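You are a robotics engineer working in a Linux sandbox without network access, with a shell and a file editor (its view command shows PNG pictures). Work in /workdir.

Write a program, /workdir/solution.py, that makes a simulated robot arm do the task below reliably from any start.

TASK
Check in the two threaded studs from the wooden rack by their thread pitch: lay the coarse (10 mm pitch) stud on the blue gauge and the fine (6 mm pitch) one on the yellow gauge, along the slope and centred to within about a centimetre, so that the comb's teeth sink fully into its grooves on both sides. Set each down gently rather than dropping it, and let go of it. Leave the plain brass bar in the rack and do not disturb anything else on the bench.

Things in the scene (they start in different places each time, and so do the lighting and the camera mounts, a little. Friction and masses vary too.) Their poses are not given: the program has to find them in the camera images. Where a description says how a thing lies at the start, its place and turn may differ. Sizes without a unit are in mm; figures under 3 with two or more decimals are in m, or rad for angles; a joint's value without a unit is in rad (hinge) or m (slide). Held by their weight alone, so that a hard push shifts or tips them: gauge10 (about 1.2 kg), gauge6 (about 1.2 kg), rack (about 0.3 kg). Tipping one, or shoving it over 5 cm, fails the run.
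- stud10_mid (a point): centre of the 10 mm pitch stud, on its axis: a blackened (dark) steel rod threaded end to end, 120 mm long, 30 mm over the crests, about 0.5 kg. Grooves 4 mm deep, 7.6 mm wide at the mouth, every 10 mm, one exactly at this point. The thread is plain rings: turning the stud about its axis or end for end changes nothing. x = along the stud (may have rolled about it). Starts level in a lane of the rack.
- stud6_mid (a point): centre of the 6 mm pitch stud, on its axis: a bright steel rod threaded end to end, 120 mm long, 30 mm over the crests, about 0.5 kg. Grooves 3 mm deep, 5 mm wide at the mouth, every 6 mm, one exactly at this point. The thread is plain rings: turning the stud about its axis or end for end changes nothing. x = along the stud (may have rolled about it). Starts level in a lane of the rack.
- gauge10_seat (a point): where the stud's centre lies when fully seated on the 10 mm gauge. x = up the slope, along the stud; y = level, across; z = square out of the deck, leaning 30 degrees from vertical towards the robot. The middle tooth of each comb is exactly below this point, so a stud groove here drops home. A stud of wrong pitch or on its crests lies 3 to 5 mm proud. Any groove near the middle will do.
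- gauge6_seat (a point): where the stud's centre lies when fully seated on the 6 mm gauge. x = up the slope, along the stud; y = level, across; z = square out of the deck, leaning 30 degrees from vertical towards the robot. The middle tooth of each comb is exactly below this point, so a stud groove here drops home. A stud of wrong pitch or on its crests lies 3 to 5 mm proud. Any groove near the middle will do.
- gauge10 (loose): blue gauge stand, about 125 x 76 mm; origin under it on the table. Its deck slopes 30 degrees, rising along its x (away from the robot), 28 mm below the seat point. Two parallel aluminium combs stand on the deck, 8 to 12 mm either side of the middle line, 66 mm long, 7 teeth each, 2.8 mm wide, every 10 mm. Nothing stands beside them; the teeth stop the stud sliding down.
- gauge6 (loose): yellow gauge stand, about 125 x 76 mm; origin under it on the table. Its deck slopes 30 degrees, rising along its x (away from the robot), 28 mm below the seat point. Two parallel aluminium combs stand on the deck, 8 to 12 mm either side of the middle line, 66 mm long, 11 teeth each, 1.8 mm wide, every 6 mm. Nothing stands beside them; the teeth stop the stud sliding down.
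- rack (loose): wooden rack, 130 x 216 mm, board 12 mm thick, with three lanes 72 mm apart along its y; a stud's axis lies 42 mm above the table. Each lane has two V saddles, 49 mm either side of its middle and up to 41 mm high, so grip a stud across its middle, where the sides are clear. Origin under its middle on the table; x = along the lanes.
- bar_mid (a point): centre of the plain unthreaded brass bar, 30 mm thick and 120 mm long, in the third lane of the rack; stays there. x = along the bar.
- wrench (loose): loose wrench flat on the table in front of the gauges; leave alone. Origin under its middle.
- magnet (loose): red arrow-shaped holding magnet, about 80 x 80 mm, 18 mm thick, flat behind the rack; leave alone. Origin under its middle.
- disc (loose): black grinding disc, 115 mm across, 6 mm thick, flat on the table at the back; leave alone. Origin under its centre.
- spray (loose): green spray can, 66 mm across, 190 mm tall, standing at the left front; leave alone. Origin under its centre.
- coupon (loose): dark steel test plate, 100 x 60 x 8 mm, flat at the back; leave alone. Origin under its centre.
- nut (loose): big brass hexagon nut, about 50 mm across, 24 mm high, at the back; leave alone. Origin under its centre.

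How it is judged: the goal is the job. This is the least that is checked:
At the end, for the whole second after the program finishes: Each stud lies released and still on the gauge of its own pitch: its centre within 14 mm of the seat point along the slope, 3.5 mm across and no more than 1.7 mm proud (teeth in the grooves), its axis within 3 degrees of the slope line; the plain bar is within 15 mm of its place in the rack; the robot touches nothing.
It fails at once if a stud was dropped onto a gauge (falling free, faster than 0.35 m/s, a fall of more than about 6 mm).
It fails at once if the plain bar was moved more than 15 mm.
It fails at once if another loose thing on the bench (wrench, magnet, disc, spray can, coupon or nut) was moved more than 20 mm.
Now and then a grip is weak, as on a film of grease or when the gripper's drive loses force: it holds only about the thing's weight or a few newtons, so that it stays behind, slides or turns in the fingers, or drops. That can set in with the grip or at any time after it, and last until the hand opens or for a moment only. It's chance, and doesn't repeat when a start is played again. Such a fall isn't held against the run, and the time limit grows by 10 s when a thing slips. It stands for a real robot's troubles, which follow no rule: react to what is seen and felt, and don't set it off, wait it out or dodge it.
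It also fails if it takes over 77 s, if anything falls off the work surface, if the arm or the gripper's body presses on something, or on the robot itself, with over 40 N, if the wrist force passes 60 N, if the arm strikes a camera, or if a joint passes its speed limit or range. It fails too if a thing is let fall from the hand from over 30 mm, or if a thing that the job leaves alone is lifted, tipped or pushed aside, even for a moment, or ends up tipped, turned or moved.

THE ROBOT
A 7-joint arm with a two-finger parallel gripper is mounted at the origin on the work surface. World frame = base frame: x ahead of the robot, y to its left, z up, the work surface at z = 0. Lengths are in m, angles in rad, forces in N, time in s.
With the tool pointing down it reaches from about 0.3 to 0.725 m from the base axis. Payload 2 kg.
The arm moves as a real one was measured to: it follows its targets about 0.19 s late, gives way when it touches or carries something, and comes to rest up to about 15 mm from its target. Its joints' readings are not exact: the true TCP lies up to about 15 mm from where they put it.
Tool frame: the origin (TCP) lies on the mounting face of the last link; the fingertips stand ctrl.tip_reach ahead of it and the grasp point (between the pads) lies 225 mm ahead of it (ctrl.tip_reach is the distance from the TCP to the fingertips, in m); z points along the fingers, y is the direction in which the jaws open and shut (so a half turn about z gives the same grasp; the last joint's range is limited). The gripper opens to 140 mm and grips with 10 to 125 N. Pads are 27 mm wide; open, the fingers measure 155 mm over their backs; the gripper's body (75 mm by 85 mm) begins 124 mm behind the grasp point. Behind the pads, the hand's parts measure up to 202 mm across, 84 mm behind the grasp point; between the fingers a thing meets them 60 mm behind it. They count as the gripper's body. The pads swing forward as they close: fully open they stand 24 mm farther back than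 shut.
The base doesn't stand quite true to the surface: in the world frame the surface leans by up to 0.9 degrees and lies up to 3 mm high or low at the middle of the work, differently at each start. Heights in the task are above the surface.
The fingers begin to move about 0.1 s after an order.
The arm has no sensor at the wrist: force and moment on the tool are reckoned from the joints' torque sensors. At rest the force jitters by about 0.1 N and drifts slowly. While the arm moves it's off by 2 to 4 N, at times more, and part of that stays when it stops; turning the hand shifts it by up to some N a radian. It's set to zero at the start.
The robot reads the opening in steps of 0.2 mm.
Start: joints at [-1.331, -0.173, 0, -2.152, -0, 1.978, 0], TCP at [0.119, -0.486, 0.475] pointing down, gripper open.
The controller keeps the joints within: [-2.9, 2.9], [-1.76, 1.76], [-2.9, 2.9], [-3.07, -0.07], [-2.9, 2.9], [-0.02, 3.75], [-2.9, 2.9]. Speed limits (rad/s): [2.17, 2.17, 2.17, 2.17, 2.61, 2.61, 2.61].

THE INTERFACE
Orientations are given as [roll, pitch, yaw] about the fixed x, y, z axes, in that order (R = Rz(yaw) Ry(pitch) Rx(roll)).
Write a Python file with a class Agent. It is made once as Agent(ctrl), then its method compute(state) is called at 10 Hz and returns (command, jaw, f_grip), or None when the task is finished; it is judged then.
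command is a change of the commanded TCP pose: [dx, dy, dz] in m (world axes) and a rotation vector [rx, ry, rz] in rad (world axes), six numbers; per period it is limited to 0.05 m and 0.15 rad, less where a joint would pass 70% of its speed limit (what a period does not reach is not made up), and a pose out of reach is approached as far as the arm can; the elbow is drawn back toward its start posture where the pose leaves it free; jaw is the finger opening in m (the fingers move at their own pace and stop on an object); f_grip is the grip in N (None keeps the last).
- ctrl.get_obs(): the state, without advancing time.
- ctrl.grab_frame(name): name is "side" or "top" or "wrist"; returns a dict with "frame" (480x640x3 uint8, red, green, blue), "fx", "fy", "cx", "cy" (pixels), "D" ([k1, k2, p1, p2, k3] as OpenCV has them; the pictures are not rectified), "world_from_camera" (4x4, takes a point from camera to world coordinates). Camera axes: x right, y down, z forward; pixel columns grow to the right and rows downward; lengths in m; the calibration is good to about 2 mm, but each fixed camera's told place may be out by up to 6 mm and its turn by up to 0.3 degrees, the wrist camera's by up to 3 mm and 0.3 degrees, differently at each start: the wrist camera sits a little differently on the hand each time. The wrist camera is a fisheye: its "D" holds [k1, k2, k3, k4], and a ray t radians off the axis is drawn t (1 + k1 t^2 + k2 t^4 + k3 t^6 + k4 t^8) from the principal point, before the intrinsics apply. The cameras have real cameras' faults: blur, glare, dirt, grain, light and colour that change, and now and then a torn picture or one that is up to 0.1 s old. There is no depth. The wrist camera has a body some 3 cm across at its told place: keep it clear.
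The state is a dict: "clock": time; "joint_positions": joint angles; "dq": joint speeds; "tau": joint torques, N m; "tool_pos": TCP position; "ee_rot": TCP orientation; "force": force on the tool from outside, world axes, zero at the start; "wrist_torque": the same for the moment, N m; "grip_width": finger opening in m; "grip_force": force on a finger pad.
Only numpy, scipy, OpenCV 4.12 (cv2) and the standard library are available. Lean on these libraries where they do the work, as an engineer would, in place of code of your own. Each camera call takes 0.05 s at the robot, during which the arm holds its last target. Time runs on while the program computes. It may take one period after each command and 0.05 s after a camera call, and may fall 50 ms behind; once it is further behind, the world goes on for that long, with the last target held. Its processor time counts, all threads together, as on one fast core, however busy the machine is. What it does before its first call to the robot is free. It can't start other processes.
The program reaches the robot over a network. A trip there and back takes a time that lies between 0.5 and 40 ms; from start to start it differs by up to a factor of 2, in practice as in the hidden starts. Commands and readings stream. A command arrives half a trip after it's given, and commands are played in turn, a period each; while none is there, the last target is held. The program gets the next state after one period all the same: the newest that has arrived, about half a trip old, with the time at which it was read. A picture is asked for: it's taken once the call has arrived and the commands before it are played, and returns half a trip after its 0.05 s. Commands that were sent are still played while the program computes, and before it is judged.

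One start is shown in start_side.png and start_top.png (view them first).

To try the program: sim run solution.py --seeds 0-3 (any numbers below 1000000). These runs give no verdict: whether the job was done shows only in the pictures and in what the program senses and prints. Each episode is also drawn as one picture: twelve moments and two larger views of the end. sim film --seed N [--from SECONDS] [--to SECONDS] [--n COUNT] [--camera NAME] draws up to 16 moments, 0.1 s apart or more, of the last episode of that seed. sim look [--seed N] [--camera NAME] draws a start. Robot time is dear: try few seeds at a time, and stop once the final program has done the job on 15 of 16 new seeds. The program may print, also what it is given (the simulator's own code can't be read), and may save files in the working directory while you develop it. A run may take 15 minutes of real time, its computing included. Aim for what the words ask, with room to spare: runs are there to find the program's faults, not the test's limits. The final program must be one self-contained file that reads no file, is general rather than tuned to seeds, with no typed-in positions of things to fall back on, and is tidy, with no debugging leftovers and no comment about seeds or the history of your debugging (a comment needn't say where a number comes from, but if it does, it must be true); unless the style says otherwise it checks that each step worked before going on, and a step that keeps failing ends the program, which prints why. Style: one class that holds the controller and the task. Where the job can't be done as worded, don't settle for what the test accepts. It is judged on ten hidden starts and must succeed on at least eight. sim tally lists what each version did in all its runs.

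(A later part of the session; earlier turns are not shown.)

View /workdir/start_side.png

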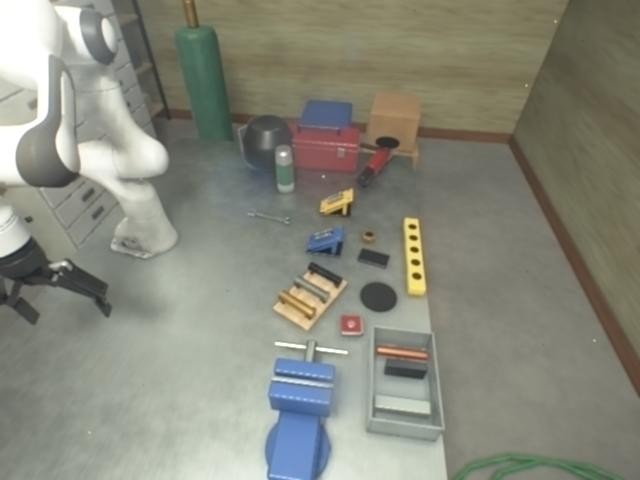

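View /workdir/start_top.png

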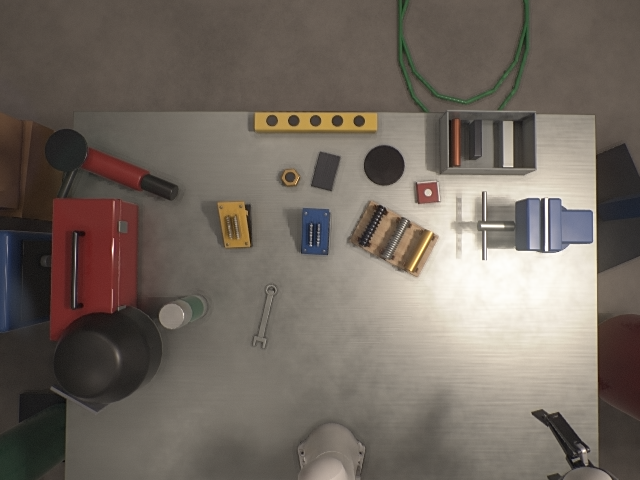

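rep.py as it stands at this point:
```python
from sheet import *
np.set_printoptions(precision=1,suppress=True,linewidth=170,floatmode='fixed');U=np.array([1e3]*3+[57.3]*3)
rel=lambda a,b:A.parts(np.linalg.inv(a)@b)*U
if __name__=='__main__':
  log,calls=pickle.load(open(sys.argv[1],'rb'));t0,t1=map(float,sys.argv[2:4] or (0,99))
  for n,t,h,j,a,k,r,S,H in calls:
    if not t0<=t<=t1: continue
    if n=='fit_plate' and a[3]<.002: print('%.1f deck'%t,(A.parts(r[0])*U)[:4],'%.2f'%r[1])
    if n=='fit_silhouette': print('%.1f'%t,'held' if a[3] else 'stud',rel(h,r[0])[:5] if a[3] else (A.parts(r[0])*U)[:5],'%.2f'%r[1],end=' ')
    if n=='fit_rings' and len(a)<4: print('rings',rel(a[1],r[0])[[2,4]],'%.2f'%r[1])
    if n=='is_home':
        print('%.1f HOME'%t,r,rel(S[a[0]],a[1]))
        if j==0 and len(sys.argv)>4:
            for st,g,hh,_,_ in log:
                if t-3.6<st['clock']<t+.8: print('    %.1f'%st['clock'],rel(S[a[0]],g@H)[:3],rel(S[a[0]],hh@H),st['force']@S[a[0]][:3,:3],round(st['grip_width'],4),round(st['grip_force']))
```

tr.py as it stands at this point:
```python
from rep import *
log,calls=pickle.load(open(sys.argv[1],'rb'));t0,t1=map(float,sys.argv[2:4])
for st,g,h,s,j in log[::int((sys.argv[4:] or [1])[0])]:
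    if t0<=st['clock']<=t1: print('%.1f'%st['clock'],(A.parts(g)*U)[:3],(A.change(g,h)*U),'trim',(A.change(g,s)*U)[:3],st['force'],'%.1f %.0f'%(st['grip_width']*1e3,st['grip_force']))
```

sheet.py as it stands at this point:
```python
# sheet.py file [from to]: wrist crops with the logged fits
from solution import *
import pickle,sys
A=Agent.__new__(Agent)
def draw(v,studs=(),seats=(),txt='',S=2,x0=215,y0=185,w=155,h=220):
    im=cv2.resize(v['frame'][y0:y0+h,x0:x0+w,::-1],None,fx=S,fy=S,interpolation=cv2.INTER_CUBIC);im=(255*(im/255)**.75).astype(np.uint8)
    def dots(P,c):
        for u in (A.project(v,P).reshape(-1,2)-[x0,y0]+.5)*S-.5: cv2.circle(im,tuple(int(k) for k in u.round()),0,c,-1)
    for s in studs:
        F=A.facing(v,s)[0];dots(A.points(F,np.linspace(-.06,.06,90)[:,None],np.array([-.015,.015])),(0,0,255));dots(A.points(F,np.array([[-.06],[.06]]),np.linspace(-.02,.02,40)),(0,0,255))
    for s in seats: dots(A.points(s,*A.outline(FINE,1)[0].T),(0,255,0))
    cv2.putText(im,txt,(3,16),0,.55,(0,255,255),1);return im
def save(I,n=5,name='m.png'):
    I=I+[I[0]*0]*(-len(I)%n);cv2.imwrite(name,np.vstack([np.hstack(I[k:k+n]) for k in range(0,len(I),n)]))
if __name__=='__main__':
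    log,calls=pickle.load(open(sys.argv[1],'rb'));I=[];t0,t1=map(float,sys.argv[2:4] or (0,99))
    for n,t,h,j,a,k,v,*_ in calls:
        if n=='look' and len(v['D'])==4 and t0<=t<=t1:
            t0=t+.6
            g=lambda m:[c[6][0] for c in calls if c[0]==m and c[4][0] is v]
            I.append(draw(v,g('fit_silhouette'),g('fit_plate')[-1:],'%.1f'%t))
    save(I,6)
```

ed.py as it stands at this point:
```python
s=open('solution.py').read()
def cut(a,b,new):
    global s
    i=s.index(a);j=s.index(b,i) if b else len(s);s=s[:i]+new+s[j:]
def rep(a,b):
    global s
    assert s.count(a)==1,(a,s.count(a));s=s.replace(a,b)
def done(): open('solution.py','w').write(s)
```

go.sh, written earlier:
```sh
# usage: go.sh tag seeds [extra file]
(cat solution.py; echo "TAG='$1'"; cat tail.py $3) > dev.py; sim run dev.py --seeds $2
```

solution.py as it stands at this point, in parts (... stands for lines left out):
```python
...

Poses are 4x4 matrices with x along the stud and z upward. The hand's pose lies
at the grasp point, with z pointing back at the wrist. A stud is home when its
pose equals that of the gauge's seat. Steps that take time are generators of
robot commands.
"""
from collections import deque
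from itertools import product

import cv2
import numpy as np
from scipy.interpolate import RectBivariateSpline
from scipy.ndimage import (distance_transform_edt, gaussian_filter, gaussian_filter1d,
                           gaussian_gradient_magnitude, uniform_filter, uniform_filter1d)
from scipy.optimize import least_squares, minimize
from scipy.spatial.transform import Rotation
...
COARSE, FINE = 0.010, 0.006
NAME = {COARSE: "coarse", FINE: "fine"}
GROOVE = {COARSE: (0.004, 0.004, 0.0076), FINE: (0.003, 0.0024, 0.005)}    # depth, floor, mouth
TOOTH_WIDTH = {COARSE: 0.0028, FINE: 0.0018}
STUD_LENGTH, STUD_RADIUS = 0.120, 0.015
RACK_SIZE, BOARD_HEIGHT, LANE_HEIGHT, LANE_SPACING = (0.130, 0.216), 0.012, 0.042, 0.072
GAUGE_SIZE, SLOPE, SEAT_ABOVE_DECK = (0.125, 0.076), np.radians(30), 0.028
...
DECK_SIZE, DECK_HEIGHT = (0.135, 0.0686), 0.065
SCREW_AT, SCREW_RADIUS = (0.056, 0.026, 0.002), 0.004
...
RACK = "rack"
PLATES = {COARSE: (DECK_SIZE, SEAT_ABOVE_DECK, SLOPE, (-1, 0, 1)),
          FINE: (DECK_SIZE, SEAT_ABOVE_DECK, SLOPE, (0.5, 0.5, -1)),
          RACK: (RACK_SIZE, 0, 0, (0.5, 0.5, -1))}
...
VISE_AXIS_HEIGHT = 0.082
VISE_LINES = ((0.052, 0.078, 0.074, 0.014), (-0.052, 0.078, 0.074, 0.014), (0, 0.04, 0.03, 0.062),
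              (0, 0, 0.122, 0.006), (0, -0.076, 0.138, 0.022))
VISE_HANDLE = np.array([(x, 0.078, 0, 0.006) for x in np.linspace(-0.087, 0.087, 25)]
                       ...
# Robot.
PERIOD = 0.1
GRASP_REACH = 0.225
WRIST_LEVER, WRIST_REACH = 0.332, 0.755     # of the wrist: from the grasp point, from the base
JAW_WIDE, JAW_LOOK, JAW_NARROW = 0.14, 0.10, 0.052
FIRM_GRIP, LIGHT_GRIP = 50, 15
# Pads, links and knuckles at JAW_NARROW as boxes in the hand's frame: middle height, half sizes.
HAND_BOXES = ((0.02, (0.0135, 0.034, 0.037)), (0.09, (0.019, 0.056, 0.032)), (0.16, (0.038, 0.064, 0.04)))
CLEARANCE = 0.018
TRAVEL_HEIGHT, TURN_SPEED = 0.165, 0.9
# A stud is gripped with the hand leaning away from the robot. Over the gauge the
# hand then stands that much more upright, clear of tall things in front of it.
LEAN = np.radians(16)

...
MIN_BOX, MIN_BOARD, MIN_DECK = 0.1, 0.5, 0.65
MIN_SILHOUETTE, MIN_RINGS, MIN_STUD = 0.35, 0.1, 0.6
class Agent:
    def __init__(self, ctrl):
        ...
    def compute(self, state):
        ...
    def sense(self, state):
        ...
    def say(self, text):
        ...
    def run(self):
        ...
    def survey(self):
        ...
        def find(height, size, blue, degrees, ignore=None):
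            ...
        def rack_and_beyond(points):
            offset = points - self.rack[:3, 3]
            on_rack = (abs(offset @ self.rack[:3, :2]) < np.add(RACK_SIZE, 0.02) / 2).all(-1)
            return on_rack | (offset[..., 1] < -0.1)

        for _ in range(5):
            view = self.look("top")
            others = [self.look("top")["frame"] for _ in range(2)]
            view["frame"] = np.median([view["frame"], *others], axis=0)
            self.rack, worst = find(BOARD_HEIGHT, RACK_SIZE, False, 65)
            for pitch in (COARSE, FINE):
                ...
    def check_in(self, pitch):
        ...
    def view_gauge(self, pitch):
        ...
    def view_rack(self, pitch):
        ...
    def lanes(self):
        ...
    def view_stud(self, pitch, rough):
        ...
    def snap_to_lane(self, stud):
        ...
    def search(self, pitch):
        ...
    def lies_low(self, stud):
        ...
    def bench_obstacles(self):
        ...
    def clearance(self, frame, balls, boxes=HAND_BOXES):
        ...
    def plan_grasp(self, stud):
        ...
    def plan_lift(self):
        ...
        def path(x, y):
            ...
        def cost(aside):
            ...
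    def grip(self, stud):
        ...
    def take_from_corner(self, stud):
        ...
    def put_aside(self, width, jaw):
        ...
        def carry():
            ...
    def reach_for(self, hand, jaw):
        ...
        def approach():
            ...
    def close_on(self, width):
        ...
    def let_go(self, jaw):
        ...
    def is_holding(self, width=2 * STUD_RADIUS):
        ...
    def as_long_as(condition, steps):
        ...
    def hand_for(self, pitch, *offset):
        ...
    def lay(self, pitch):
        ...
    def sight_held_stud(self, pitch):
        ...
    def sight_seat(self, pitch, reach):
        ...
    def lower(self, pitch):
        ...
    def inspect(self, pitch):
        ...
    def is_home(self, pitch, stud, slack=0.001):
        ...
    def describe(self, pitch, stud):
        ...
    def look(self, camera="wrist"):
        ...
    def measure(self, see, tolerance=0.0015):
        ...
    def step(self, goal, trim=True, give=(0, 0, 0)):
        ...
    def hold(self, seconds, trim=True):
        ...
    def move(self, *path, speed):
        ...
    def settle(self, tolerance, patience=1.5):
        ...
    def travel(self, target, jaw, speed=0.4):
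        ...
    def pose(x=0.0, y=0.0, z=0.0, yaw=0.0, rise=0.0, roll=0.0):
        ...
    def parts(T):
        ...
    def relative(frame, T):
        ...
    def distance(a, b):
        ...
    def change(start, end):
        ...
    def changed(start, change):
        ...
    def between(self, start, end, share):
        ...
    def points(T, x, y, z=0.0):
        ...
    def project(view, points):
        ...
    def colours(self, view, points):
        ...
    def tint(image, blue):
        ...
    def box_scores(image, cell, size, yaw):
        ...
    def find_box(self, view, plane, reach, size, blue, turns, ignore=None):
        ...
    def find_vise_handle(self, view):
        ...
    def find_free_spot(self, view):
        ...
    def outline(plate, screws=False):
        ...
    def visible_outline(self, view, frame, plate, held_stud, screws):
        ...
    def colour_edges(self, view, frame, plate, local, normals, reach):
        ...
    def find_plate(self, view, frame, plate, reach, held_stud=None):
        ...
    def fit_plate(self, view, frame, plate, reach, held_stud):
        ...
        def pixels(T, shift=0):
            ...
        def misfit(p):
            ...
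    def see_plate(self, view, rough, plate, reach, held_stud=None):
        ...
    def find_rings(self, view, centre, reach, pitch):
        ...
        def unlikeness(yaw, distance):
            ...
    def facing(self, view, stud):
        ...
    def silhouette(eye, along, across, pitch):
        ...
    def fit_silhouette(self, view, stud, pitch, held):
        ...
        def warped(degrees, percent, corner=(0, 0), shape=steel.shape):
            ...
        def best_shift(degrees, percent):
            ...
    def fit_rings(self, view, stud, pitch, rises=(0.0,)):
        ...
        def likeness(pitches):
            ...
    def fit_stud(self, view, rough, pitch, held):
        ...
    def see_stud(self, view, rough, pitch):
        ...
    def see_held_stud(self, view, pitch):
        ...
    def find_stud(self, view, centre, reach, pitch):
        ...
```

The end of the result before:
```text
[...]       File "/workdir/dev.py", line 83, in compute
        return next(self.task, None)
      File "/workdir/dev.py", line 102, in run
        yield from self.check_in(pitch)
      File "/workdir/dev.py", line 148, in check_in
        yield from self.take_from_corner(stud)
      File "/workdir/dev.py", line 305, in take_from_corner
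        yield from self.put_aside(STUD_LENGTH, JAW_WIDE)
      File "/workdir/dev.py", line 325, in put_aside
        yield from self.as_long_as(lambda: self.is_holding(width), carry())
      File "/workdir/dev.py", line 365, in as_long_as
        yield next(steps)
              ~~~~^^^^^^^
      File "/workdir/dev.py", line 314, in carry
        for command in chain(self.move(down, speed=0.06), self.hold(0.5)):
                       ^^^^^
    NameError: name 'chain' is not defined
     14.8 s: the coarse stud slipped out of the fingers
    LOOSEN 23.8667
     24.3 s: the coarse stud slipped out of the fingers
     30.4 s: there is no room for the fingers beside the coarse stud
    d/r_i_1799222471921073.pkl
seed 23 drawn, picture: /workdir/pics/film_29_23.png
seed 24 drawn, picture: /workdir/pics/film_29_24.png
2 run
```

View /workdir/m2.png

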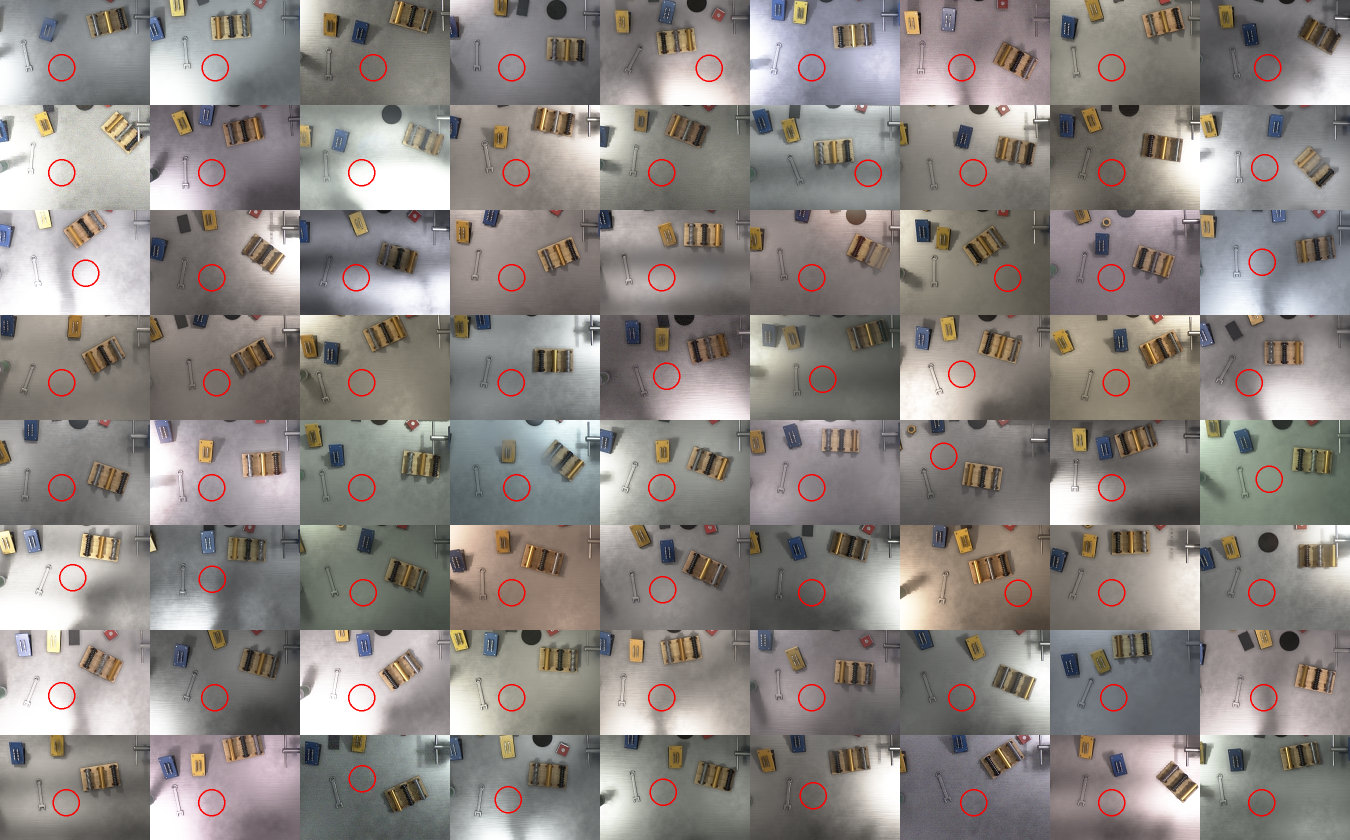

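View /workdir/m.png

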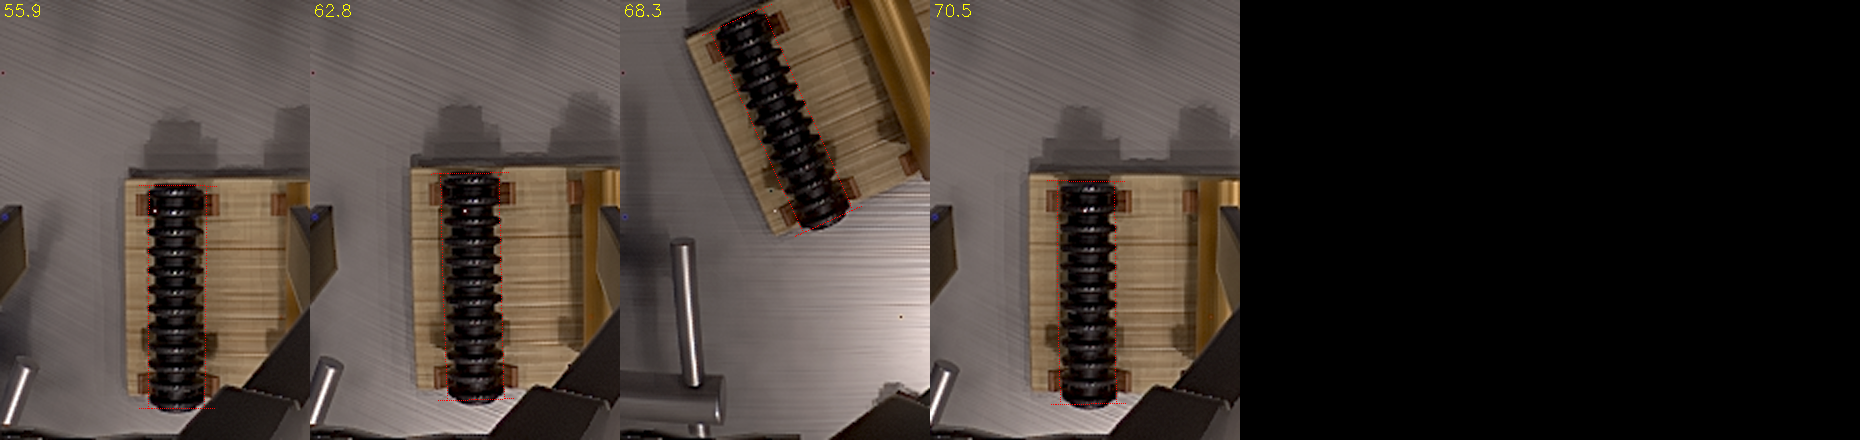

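```bash
cd /workdir; sed -i 's/^from itertools import product/from itertools import chain, product/' solution.py; f=d/r_h_1799222048081450.pkl; python3 - <<'E'
from rep import *
log,calls=pickle.load(open('d/r_h_1799222048081450.pkl','rb'));L=[c for c in calls if c[0]=='look'];A.look=lambda c:dict(L[1][6]);A.seats={};list(A.survey())
R=[c[6][0] for c in calls if c[0]=='fit_plate' and c[4][2]==RACK];print(A.parts(A.rack)*U,A.parts(R[2])*U,A.parts(R[-1])*U)
A.vise_handle[:,:3]+=A.change(A.rack,R[-1])[:3]
for st,g,h,s,j in log:
    if round(st['clock'],1) in(60.1,65.5,65.6,73.6,73.7): print(st['clock'],A.clearance(h,A.vise_handle),A.points(np.linalg.inv(h),*A.vise_handle[0,:3])*1e3,st['force'])
print(A.vise_handle[0])
V=[min(L,key=lambda c:abs(c[1]-t))[6] for t in(55.9,62.8,68.3,70.5)];px=np.array([[27,360],[29,337],[62,240],[21,340]])/2+[215,185]
r=least_squares(lambda x:np.concatenate([A.project(v,x)-p for v,p in zip(V,px)]),A.vise_handle[0,:3]);print(r.x*1e3,r.fun,A.vise_handle[0,:3]*1e3)
E
python3 rep.py $f 17 36 | grep -v deck; python3 tr.py $f 23 29 3; python3 sheet.py $f 17 36
```

View /workdir/m.png

```text
[ 455.0 -275.0   12.0   25.0   -0.0    0.0] [ 459.5 -295.6   22.7   23.5   -0.0    0.0] [ 459.3 -297.1   19.8   23.6   -0.0    0.0]
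60.075 0.018 [ 12.3 -81.3  46.2] [-1.5  1.2  2.2]
65.45 0.018 [ 15.5 -74.4  37.5] [-1.1  3.0  6.0]
65.55 0.018 [ 15.4 -74.5  37.5] [-2.3  3.2  9.4]
73.625 0.018 [ 22.2 -82.8  29.2] [-0.9  0.6  0.7]
73.725 0.018 [ 22.2 -82.7  29.2] [-0.9  0.7  0.7]
[ 0.5 -0.4  0.1  0.0]
[ 534.8 -410.2   91.5] [ 2.6 -7.9 -2.8  6.0 -0.7 -4.4 -0.6  5.9] [ 545.3 -420.1   89.8]
rings [-2.8 -0.0] 0.48
19.0 stud [490.4 158.9  27.0  18.6  -0.0] 0.20 rings [-5.5 -0.0] 0.50
20.7 stud [490.5 158.3  32.9  18.7  -0.0] 0.20 rings [-12.3  -0.0] 0.64
20.9 stud [488.9 157.3  28.6  18.7  -0.0] 0.21 rings [-6.2 -0.0] 0.63
rings [ 0.0 -0.0] 0.45
30.3 stud [491.4 161.4  31.5  19.2  -0.0] 0.28 rings [-9.4 -0.0] 0.40
31.9 stud [494.2 160.4  35.4  19.4  -0.0] 0.23 rings [-14.6  -0.0] 0.55
32.1 stud [493.3 159.0  24.3  19.6  -0.0] 0.25 rings [-2.5 -0.0] 0.56
23.0 [489.4 157.2 128.2] [-2.2  3.6 -0.9  1.0  3.5  5.9] trim [0.1 3.4 3.1] [-0.1  0.2 -0.8] 139.9 0
23.3 [489.4 157.2 128.2] [-2.1  3.8 -0.7  0.6  2.8  1.5] trim [0.1 3.4 3.1] [ 0.2 -0.1  0.3] 139.9 0
23.6 [489.4 157.2 117.2] [-1.2  3.4 10.2  0.5  2.5  0.9] trim [0.5 2.6 3.2] [ 0.9  0.2 -0.2] 139.9 0
23.9 [489.4 157.2  93.6] [-2.4  2.2 25.7  0.5  1.9  0.7] trim [0.5 2.6 3.2] [0.7 0.9 1.6] 139.9 0
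24.2 [489.4 157.2  93.2] [-6.0  1.0  5.7  0.5  1.9  0.7] trim [0.5 2.6 3.2] [ 1.5  1.3 -1.3] 139.9 0
24.5 [489.4 157.2  93.2] [-5.6  1.2  2.7  0.5  1.9  0.7] trim [3.0 2.1 2.0] [ 0.2  1.1 -0.6] 139.9 0
24.8 [489.4 157.2  82.2] [-1.4  0.9 13.7  0.3  0.9  0.4] trim [5.0 1.4 2.0] [ 0.4  0.9 -0.5] 139.9 0
25.1 [489.4 157.2  57.4] [-0.3  0.1 28.8  0.0 -0.0  0.1] trim [5.2 1.1 2.0] [ 1.3 -0.3  1.7] 139.9 0
25.4 [489.4 157.2  31.9] [-1.0 -0.5 29.4 -0.0 -0.2 -0.1] trim [5.7 1.3 2.0] [ 1.2 -0.5  0.8] 139.9 0
25.7 [489.4 157.2  18.4] [-0.6 -0.5 16.8 -0.0  0.0 -0.1] trim [6.2 1.7 2.0] [ 0.8 -0.1  0.2] 139.9 0
26.0 [489.4 157.2  18.2] [-0.4 -0.2  2.7 -0.1  0.1 -0.1] trim [6.3 1.8 2.0] [0.5 0.5 0.6] 139.9 0
26.3 [489.4 157.2  18.2] [-0.1 -0.0  2.1 -0.0  0.1 -0.1] trim [6.3 1.8 1.6] [0.4 0.4 0.8] 139.9 0
26.6 [489.4 157.2  18.2] [ 0.2  0.1  2.2 -0.0  0.0 -0.1] trim [6.3 1.8 1.6] [-0.0  0.4  0.6] 125.0 0
26.9 [489.4 157.2  18.2] [ 1.2  0.0  3.2 -0.0 -0.1 -0.1] trim [6.3 1.8 1.6] [1.6 1.4 1.5] 117.4 58
27.2 [489.4 157.2  81.1] [  1.3   0.1 -59.8  -0.0  -0.1  -0.1] trim [6.3 1.8 1.6] [ 0.2  1.0 -0.9] 119.4 15
27.5 [489.4 157.2 157.2] [  7.7   2.2 -91.2  -0.0  -0.4  -0.0] trim [6.3 1.8 1.6] [-0.2  0.3 -3.7] 89.6 0
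27.8 [489.4 157.2 157.2] [12.3  3.0  5.4  0.3 -2.2 -0.0] trim [6.3 1.8 1.6] [ 0.0 -0.3  2.5] 92.7 0
28.1 [489.6 157.2 164.7] [ 6.8  1.3 -4.6  0.1 -1.5 -1.3] trim [6.3 1.8 1.6] [ 2.1  0.3 -0.4] 139.9 0
28.4 [491.2 157.6 165.0] [  5.0   1.6  -5.4   0.2  -1.4 -10.5] trim [6.3 1.8 1.6] [ 1.3 -0.0 -0.1] 139.9 0
28.7 [493.7 158.2 165.0] [  3.4   1.9  -4.3   0.4  -1.5 -17.6] trim [6.3 1.8 1.6] [ 1.0  0.4 -0.5] 139.9 0
```

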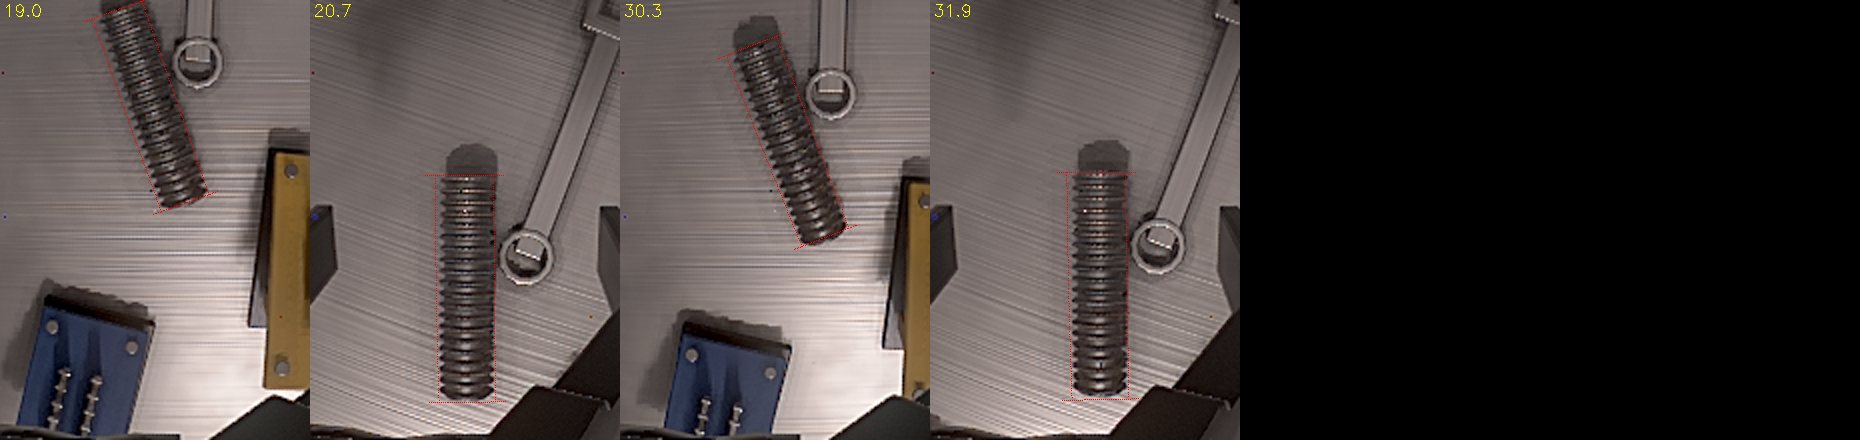

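```bash
cd /workdir; python3 - <<'E'
from ed import *
rep("(0.09, (0.019, 0.056, 0.032)), (0.16, (0.038, 0.064, 0.04))","(0.084, (0.019, 0.064, 0.038)), (0.16, (0.038, 0.066, 0.04))")
rep("            self.rack, worst = find(BOARD_HEIGHT, RACK_SIZE, False, 65)\n","            board, worst = find(BOARD_HEIGHT, RACK_SIZE, False, 65)\n            self.rack = self.find_plate(view, board, RACK, 0.008)\n")
done()
E
cat > askew.py <<'E'

class Agent(Agent):
    _k=0
    def lower(s,p):
        g=super().lower(p)
        try:
            while 1:
                c=next(g)
                if s._k<3 and (s._k or s.relative(s.seats[p],s.hand@s.held)[2,3]<.026):
                    if not s._k: print('LOOSEN',s.state['clock'])
                    s._k+=1;c=(c[0],.034,c[2])
                yield c
        except StopIteration as e: return e.value
E
rm d/r_[hi]_*; bash go.sh j 22-22 askew.py; bash go.sh j 24-24 "loose.py corner.py"; bash go.sh j 9-9
```

```text
seed 22: ran (73.43 s, 0.73 s of it while the program computed)
  peaks (forces smoothed over 0.04 s; joint_speed as a share of its limit): {'wrist_N': 20.2, 'joint_speed': 0.57}
  printed:
    LOOSEN 18.85
     20.1 s: the coarse stud has not sunk in: 11.4 mm along, 0.7 mm across, 26.4 mm above and -0.1 degrees off the seat
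     22.8 s: the coarse stud needs a new grip
     49.0 s: the coarse stud lies -2.0 mm along, -0.1 mm across, -2.3 mm above and -0.0 degrees off the seat
     72.1 s: the fine stud lies -1.2 mm along, 0.8 mm across, -0.1 mm above and 0.0 degrees off the seat
     72.1 s: both studs are checked in
    d/r_j_1799222696381224.pkl
seed 22 drawn, picture: /workdir/pics/film_30_22.png
1 run
seed 24: ran (83.7 s, 1.3 s of it while the program computed)
  peaks (forces smoothed over 0.04 s; joint_speed as a share of its limit): {'wrist_N': 9.57, 'joint_speed': 0.53}
  printed:
    LOOSEN 17.6583
     18.1 s: the coarse stud slipped out of the fingers
     25.0 s: there is no room for the fingers beside the coarse stud
     58.9 s: the coarse stud lies -2.6 mm along, -1.0 mm across, -2.6 mm above and 0.3 degrees off the seat
     82.4 s: the fine stud lies -2.0 mm along, -0.9 mm across, -1.0 mm above and -0.1 degrees off the seat
     82.4 s: both studs are checked in
    d/r_j_1799223012849231.pkl
seed 24 drawn, picture: /workdir/pics/film_31_24.png
1 run
seed 9: ran (60.91 s, 0.36 s of it while the program computed)
  peaks (forces smoothed over 0.04 s; joint_speed as a share of its limit): {'wrist_N': 14.32, 'joint_speed': 0.49}
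  printed:
     22.7 s: the coarse stud needs a new grip
     48.5 s: the coarse stud lies -1.8 mm along, -0.4 mm across, -2.8 mm above and 0.0 degrees off the seat
     59.6 s: giving up: no lane of the rack shows a fine thread
    d/r_j_1799223353346366.pkl
seed 9 drawn, picture: /workdir/pics/film_32_9.png
1 run
```

```bash
cd /workdir; f=d/r_j_1799223353346366.pkl; python3 rep.py $f 7 24;python3 rep.py $f 50 60;  python3 tr.py $f 14 19 2; python3 tr.py d/r_j_1799222696381224.pkl 22.8 43 8; python3 sheet.py $f 7 24; mv m.png m2.png;  python3 sheet.py $f 53 57; python3 -c "
import cv2,numpy as np
cv2.imwrite('m.png',np.vstack([cv2.imread('m2.png'),cv2.imread('m.png')]))"
```

View /workdir/m.png

```text
8.8 deck [ 582.5 -344.1   17.5  -43.6] 0.83
9.0 deck [ 582.4 -344.2   17.6  -43.7] 0.82
rings [ 3.7 -0.0] 0.39
rings [-30.9  -0.0] -0.32
rings [-37.1  -0.0] -0.02
10.4 stud [ 535.8 -395.0   50.9  -44.3   -0.0] 0.65 rings [ 1.2 -0.0] 0.56
10.6 stud [ 535.8 -395.5   50.4  -44.4   -0.0] 0.67 rings [ 2.3 -0.0] 0.56
21.7 held [  54.9   -9.7 -122.8   -0.0   16.1] 0.67 rings [35.0  0.0] -0.07
21.9 held [51.9 -1.1 -8.7 -0.0 16.1] 0.25 21.9 held [ 49.8  -6.3 -97.3  -0.1 -10.9] 0.51 rings [32.8 -0.0] -0.01
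22.0 held [ 53.6  -1.3 -14.7   0.0  16.1] 0.24 22.0 held [ 49.1  -6.0 -90.2  -0.1  -7.9] 0.50 rings [33.1 -0.0] 0.04
22.2 held [52.0 -1.3 -9.3  0.0 16.1] 0.25 22.2 held [ 36.4  -0.2 -35.4  -0.1 -16.9] 0.48 rings [19.8 -0.0] 0.23
22.3 held [ 52.9  -1.4 -12.8   0.0  16.1] 0.25 22.3 held [ 48.6  -5.7 -84.5  -0.1  -4.9] 0.46 rings [33.3 -0.0] 0.11
22.5 held [ 53.4  -1.4 -14.5  -0.0  16.1] 0.24 22.5 held [ 48.3  -5.6 -83.4  -0.1  -4.9] 0.54 rings [33.2 -0.0] 0.09
50.9 deck [610.6 105.5  86.9  20.7] 0.98
51.0 deck [610.6 105.5  86.9  20.7] 0.99
54.6 deck [ 598.2 -327.6   20.0  -42.8] 0.59
54.8 deck [ 598.6 -327.6   22.1  -42.9] 0.52
54.9 deck [ 597.3 -329.2   17.1  -42.7] 0.57
55.1 deck [ 598.0 -327.8   20.0  -42.6] 0.57
rings [37.7 -0.0] -0.01
rings [37.7 -0.0] 0.01
rings [37.7 -0.0] -0.01
rings [-37.5  -0.0] 0.04
rings [-10.0  -0.0] 0.01
rings [37.5 -0.0] -0.01
rings [-37.1  -0.0] 0.03
rings [-16.1  -0.0] 0.01
rings [32.1 -0.0] -0.01
rings [-36.8  -0.0] 0.04
rings [36.8 -0.0] 0.02
rings [36.8 -0.0] -0.01
rings [-36.5  -0.0] 0.07
rings [36.5 -0.0] 0.01
rings [32.9 -0.0] -0.01
14.2 [ 515.6 -372.9   52.4] [-4.3  1.5  2.6  0.4 -0.1  0.2] trim [ 0.6 -3.5  2.3] [-0.2  1.0 -4.0] 51.9 0
14.4 [ 515.6 -372.9   52.4] [-4.3  1.2  2.7  0.3 -0.1  0.0] trim [ 2.5 -4.0  1.2] [ 0.3  0.9 -4.3] 51.9 0
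14.6 [ 515.6 -372.9   52.4] [-4.1  1.5  2.7  0.1 -0.1 -0.1] trim [ 2.5 -4.0  1.2] [ 0.3  0.8 -3.8] 51.9 0
14.8 [ 515.6 -372.9   52.4] [-1.9  2.3  2.6 -0.1 -0.2  0.0] trim [ 2.5 -4.0  1.2] [-2.3  2.5 -0.3] 36.3 31
15.0 [ 515.6 -372.9   52.4] [-1.2  3.2  2.7 -0.3 -0.2 -0.1] trim [ 2.5 -4.0  1.2] [-0.0  2.4  1.8] 32.3 48
15.2 [ 515.6 -372.9   53.7] [-0.6  2.9  1.8 -0.5 -0.3 -0.3] trim [ 2.5 -4.0  1.2] [-0.6  3.9  0.8] 31.4 54
15.4 [ 514.5 -374.0   60.7] [ 0.4  4.0 -5.1 -0.5 -0.3 -0.3] trim [ 2.5 -4.0  1.2] [-0.8  4.0  0.3] 31.4 54
15.6 [ 508.1 -380.4   69.1] [  7.0  10.4 -13.5  -0.5  -0.3  -0.3] trim [ 2.5 -4.0  1.2] [-1.7  4.5 -1.4] 31.4 54
15.8 [ 497.5 -391.0   81.5] [ 17.3  20.2 -25.5  -0.5  -0.3  -0.4] trim [ 2.5 -4.0  1.2] [ 0.9  5.1 -6.5] 31.4 54
16.0 [ 485.0 -403.5   96.1] [ 26.0  26.8 -39.7  -0.6  -0.2  -0.7] trim [ 2.5 -4.0  1.2] [  2.1   4.8 -12.6] 30.8 51
16.2 [ 472.5 -416.0  110.6] [ 28.6  23.0 -49.9  -0.8  -0.1  -0.9] trim [ 2.5 -4.0  1.2] [ -0.3   3.9 -14.9] 30.0 50
16.4 [ 462.3 -426.2  122.6] [ 30.7  22.8 -50.2  -0.5  -0.5  -0.8] trim [ 2.5 -4.0  1.2] [  1.4   4.5 -15.3] 29.4 51
16.6 [ 456.3 -432.2  129.5] [ 27.3  11.6 -42.2  -0.9  -1.0  -0.7] trim [ 2.5 -4.0  1.2] [  0.7   1.5 -16.1] 28.6 50
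16.8 [ 455.6 -432.9  135.7] [ 17.7   0.0 -38.1  -0.7  -1.3  -0.7] trim [ 2.5 -4.0  1.2] [ -0.6   1.2 -12.0] 28.0 49
17.0 [ 455.8 -430.5  159.2] [ 13.6  -6.2 -49.1  -1.0  -1.2  -0.9] trim [ 2.5 -4.0  1.2] [-0.9  0.1 -9.9] 26.7 49
17.2 [ 457.7 -411.7  165.0] [  8.1 -23.6 -36.7  -1.1  -0.3  -2.2] trim [ 2.5 -4.0  1.2] [-0.2  1.3 -9.8] 26.7 49
17.4 [ 461.3 -376.4  165.0] [  6.1 -54.2 -17.6  -1.5   0.7  -4.2] trim [ 2.5 -4.0  1.2] [ 0.1 -0.9 -6.7] 26.7 49
17.6 [ 466.3 -327.2  165.0] [  3.6 -76.5 -12.2  -1.0   2.7  -5.8] trim [ 2.5 -4.0  1.2] [-1.1 -1.2 -6.4] 26.7 49
17.8 [ 472.3 -266.9  165.0] [  5.0 -95.0 -13.2  -1.1   4.2  -6.6] trim [ 2.5 -4.0  1.2] [-4.6 -6.3 -6.0] 26.7 50
18.0 [ 479.3 -198.2  165.0] [   1.1 -114.3  -11.6   -1.9    5.7   -7.3] trim [ 2.5 -4.0  1.2] [-0.8  0.7 -6.5] 26.7 49
18.2 [ 486.8 -123.7  165.0] [   4.0 -117.8  -10.1   -2.3    6.2   -7.3] trim [ 2.5 -4.0  1.2] [ 0.3  1.5 -6.7] 26.7 49
18.4 [494.6 -46.1 165.0] [   1.6 -119.0   -9.5   -2.5    6.6   -7.5] trim [ 2.5 -4.0  1.2] [-0.3  0.4 -6.8] 26.7 49
18.6 [502.5  31.8 165.0] [  -2.5 -119.1   -9.7   -2.7    6.8   -7.6] trim [ 2.5 -4.0  1.2] [-0.5  2.1 -6.7] 26.7 49
18.8 [510.1 107.4 165.0] [  -6.2 -116.2  -10.1   -3.0    6.7   -7.4] trim [ 2.5 -4.0  1.2] [-0.8  3.0 -6.4] 26.7 49
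19.0 [517.2 178.1 165.0] [  -9.2 -110.6  -10.6   -3.2    6.3   -6.9] trim [ 2.5 -4.0  1.2] [-1.4  2.5 -6.1] 26.7 49
23.2 [656.7 307.6 235.6] [  4.6  32.8 -80.0  -0.3   0.3  -0.1] trim [ 5.1  6.4 13.9] [ 1.4 -0.4 -8.8] 26.7 50
24.0 [550.9  12.4 233.9] [106.2  85.1   2.6  -1.3  -1.8  -0.7] trim [ 5.1  6.4 13.9] [ 3.8 -1.8 -4.2] 26.7 50
24.8 [332.0   0.0 155.1] [42.8 11.9 69.7  1.6  0.1  1.0] trim [ 5.1  6.4 13.9] [ 1.4  0.5 -2.6] 26.7 50
25.6 [332.0   0.0 110.0] [ 0.4  4.0 22.9  0.6  0.4  0.3] trim [10.0 -4.4 13.9] [ 1.8 -0.2 -3.8] 26.7 50
26.4 [332.0   0.0  51.3] [-0.0 -0.8 32.4 -0.1 -0.3 -0.0] trim [ 9.0 -4.1 13.9] [ 1.0 -1.7  0.1] 26.7 51
27.2 [332.0   0.0  21.2] [ 4.7 -0.9 25.8 -0.4 -0.1 -0.1] trim [-3.9 -2.8 13.9] [ 3.7 -0.7  3.8] 26.7 50
28.0 [332.0   0.0  21.2] [-1.7 -0.3  5.9 -0.4 -0.1 -0.0] trim [-4.0 -2.1 -6.4] [ 1.8 -1.7  0.8] 46.8 0
28.8 [332.0   0.0 131.5] [ -3.0  -1.0 -78.7  -0.3   0.7  -0.1] trim [-4.0 -2.1 -6.4] [ 1.2 -1.6 -1.0] 51.9 0
29.6 [327.1  -0.4 165.0] [ 0.3 -3.8 -8.6 -0.4 -0.7  1.4] trim [-4.0 -2.1 -6.4] [ 2.0 -0.6 -0.8] 122.3 0
30.4 [327.1  -0.4 165.0] [-1.7 -0.8 -5.1 -0.1 -0.1  0.2] trim [-2.3  2.1  5.8] [ 2.3 -1.0 -0.4] 139.9 0
31.5 [275.0  -7.5 125.9] [28.7  6.3 28.9  0.2 -8.8 -3.5] trim [-2.0  2.2  6.8] [ 2.4 -1.3  1.6] 100.0 0
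32.3 [264.8  -8.9 118.3] [-0.7  3.7  2.0  0.2 -0.5 -1.6] trim [-1.8  1.3  6.5] [ 1.2 -1.6 -0.4] 100.0 0
33.2 [313.6  -5.4  92.9] [-27.2  -0.7  20.0  -0.2  -0.1  -1.1] trim [-1.8  1.3  6.5] [ 0.3 -1.0  0.9] 51.9 0
34.0 [313.6  -5.4  92.9] [-3.9 -0.8  5.7 -0.4  0.5 -0.6] trim [ 5.8  2.3 -0.1] [-0.1 -0.7  1.0] 51.9 0
34.8 [298.9  -6.5  41.5] [11.5  0.6 29.2  0.0 -0.0  0.1] trim [4.2 3.4 0.4] [ 2.2 -1.4  0.8] 51.9 0
35.6 [293.0  -7.0  20.8] [ 0.6  0.5  3.8  0.1  0.2 -0.0] trim [3.3 3.1 0.6] [ 2.1 -1.7  0.5] 51.9 0
36.4 [293.0  -7.0  20.8] [ 2.0 -2.0  4.2  0.1 -0.0 -0.4] trim [ 3.1  3.0 -0.2] [ 0.1 -3.2  5.3] 26.5 50
37.2 [339.2  37.8 165.0] [-32.8 -41.2 -52.5  -0.2   3.2  -0.2] trim [ 3.1  3.0 -0.2] [-0.5 -1.4 -4.8] 26.5 49
38.0 [546.3 238.3 165.0] [-91.6 -83.4  -4.8  -0.0   6.3   0.7] trim [ 3.1  3.0 -0.2] [ 1.3 -1.8 -4.2] 26.5 49
38.8 [650.1 338.9 140.9] [-25.7 -13.1   9.6   0.6   2.4   0.8] trim [ 3.1  3.0 -0.2] [ 2.8  0.2 -4.1] 26.5 49
39.6 [650.1 338.9 138.4] [ -5.8  -3.4 -12.2   0.1   1.0   0.5] trim [10.8  7.1 13.4] [ 1.2 -0.1 -5.6] 26.5 49
40.6 [650.1 338.9 138.4] [ 4.4  0.6 -0.0 -0.2 -0.7  0.1] trim [11.0  6.7 17.5] [ 2.8 -0.9 -4.8] 26.5 49
41.5 [637.8 333.2 115.7] [ 5.1  2.9  5.4 -0.5  0.4 -0.5] trim [ 4.4  6.0 18.8] [ 2.1 -0.5 -4.5] 26.5 49
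42.5 [644.6 334.2 103.0] [-4.6 -1.9  6.0  0.1 -0.0 -0.3] trim [ 2.4  5.7 17.6] [ 3.4 -0.4 -3.9] 26.5 49
```

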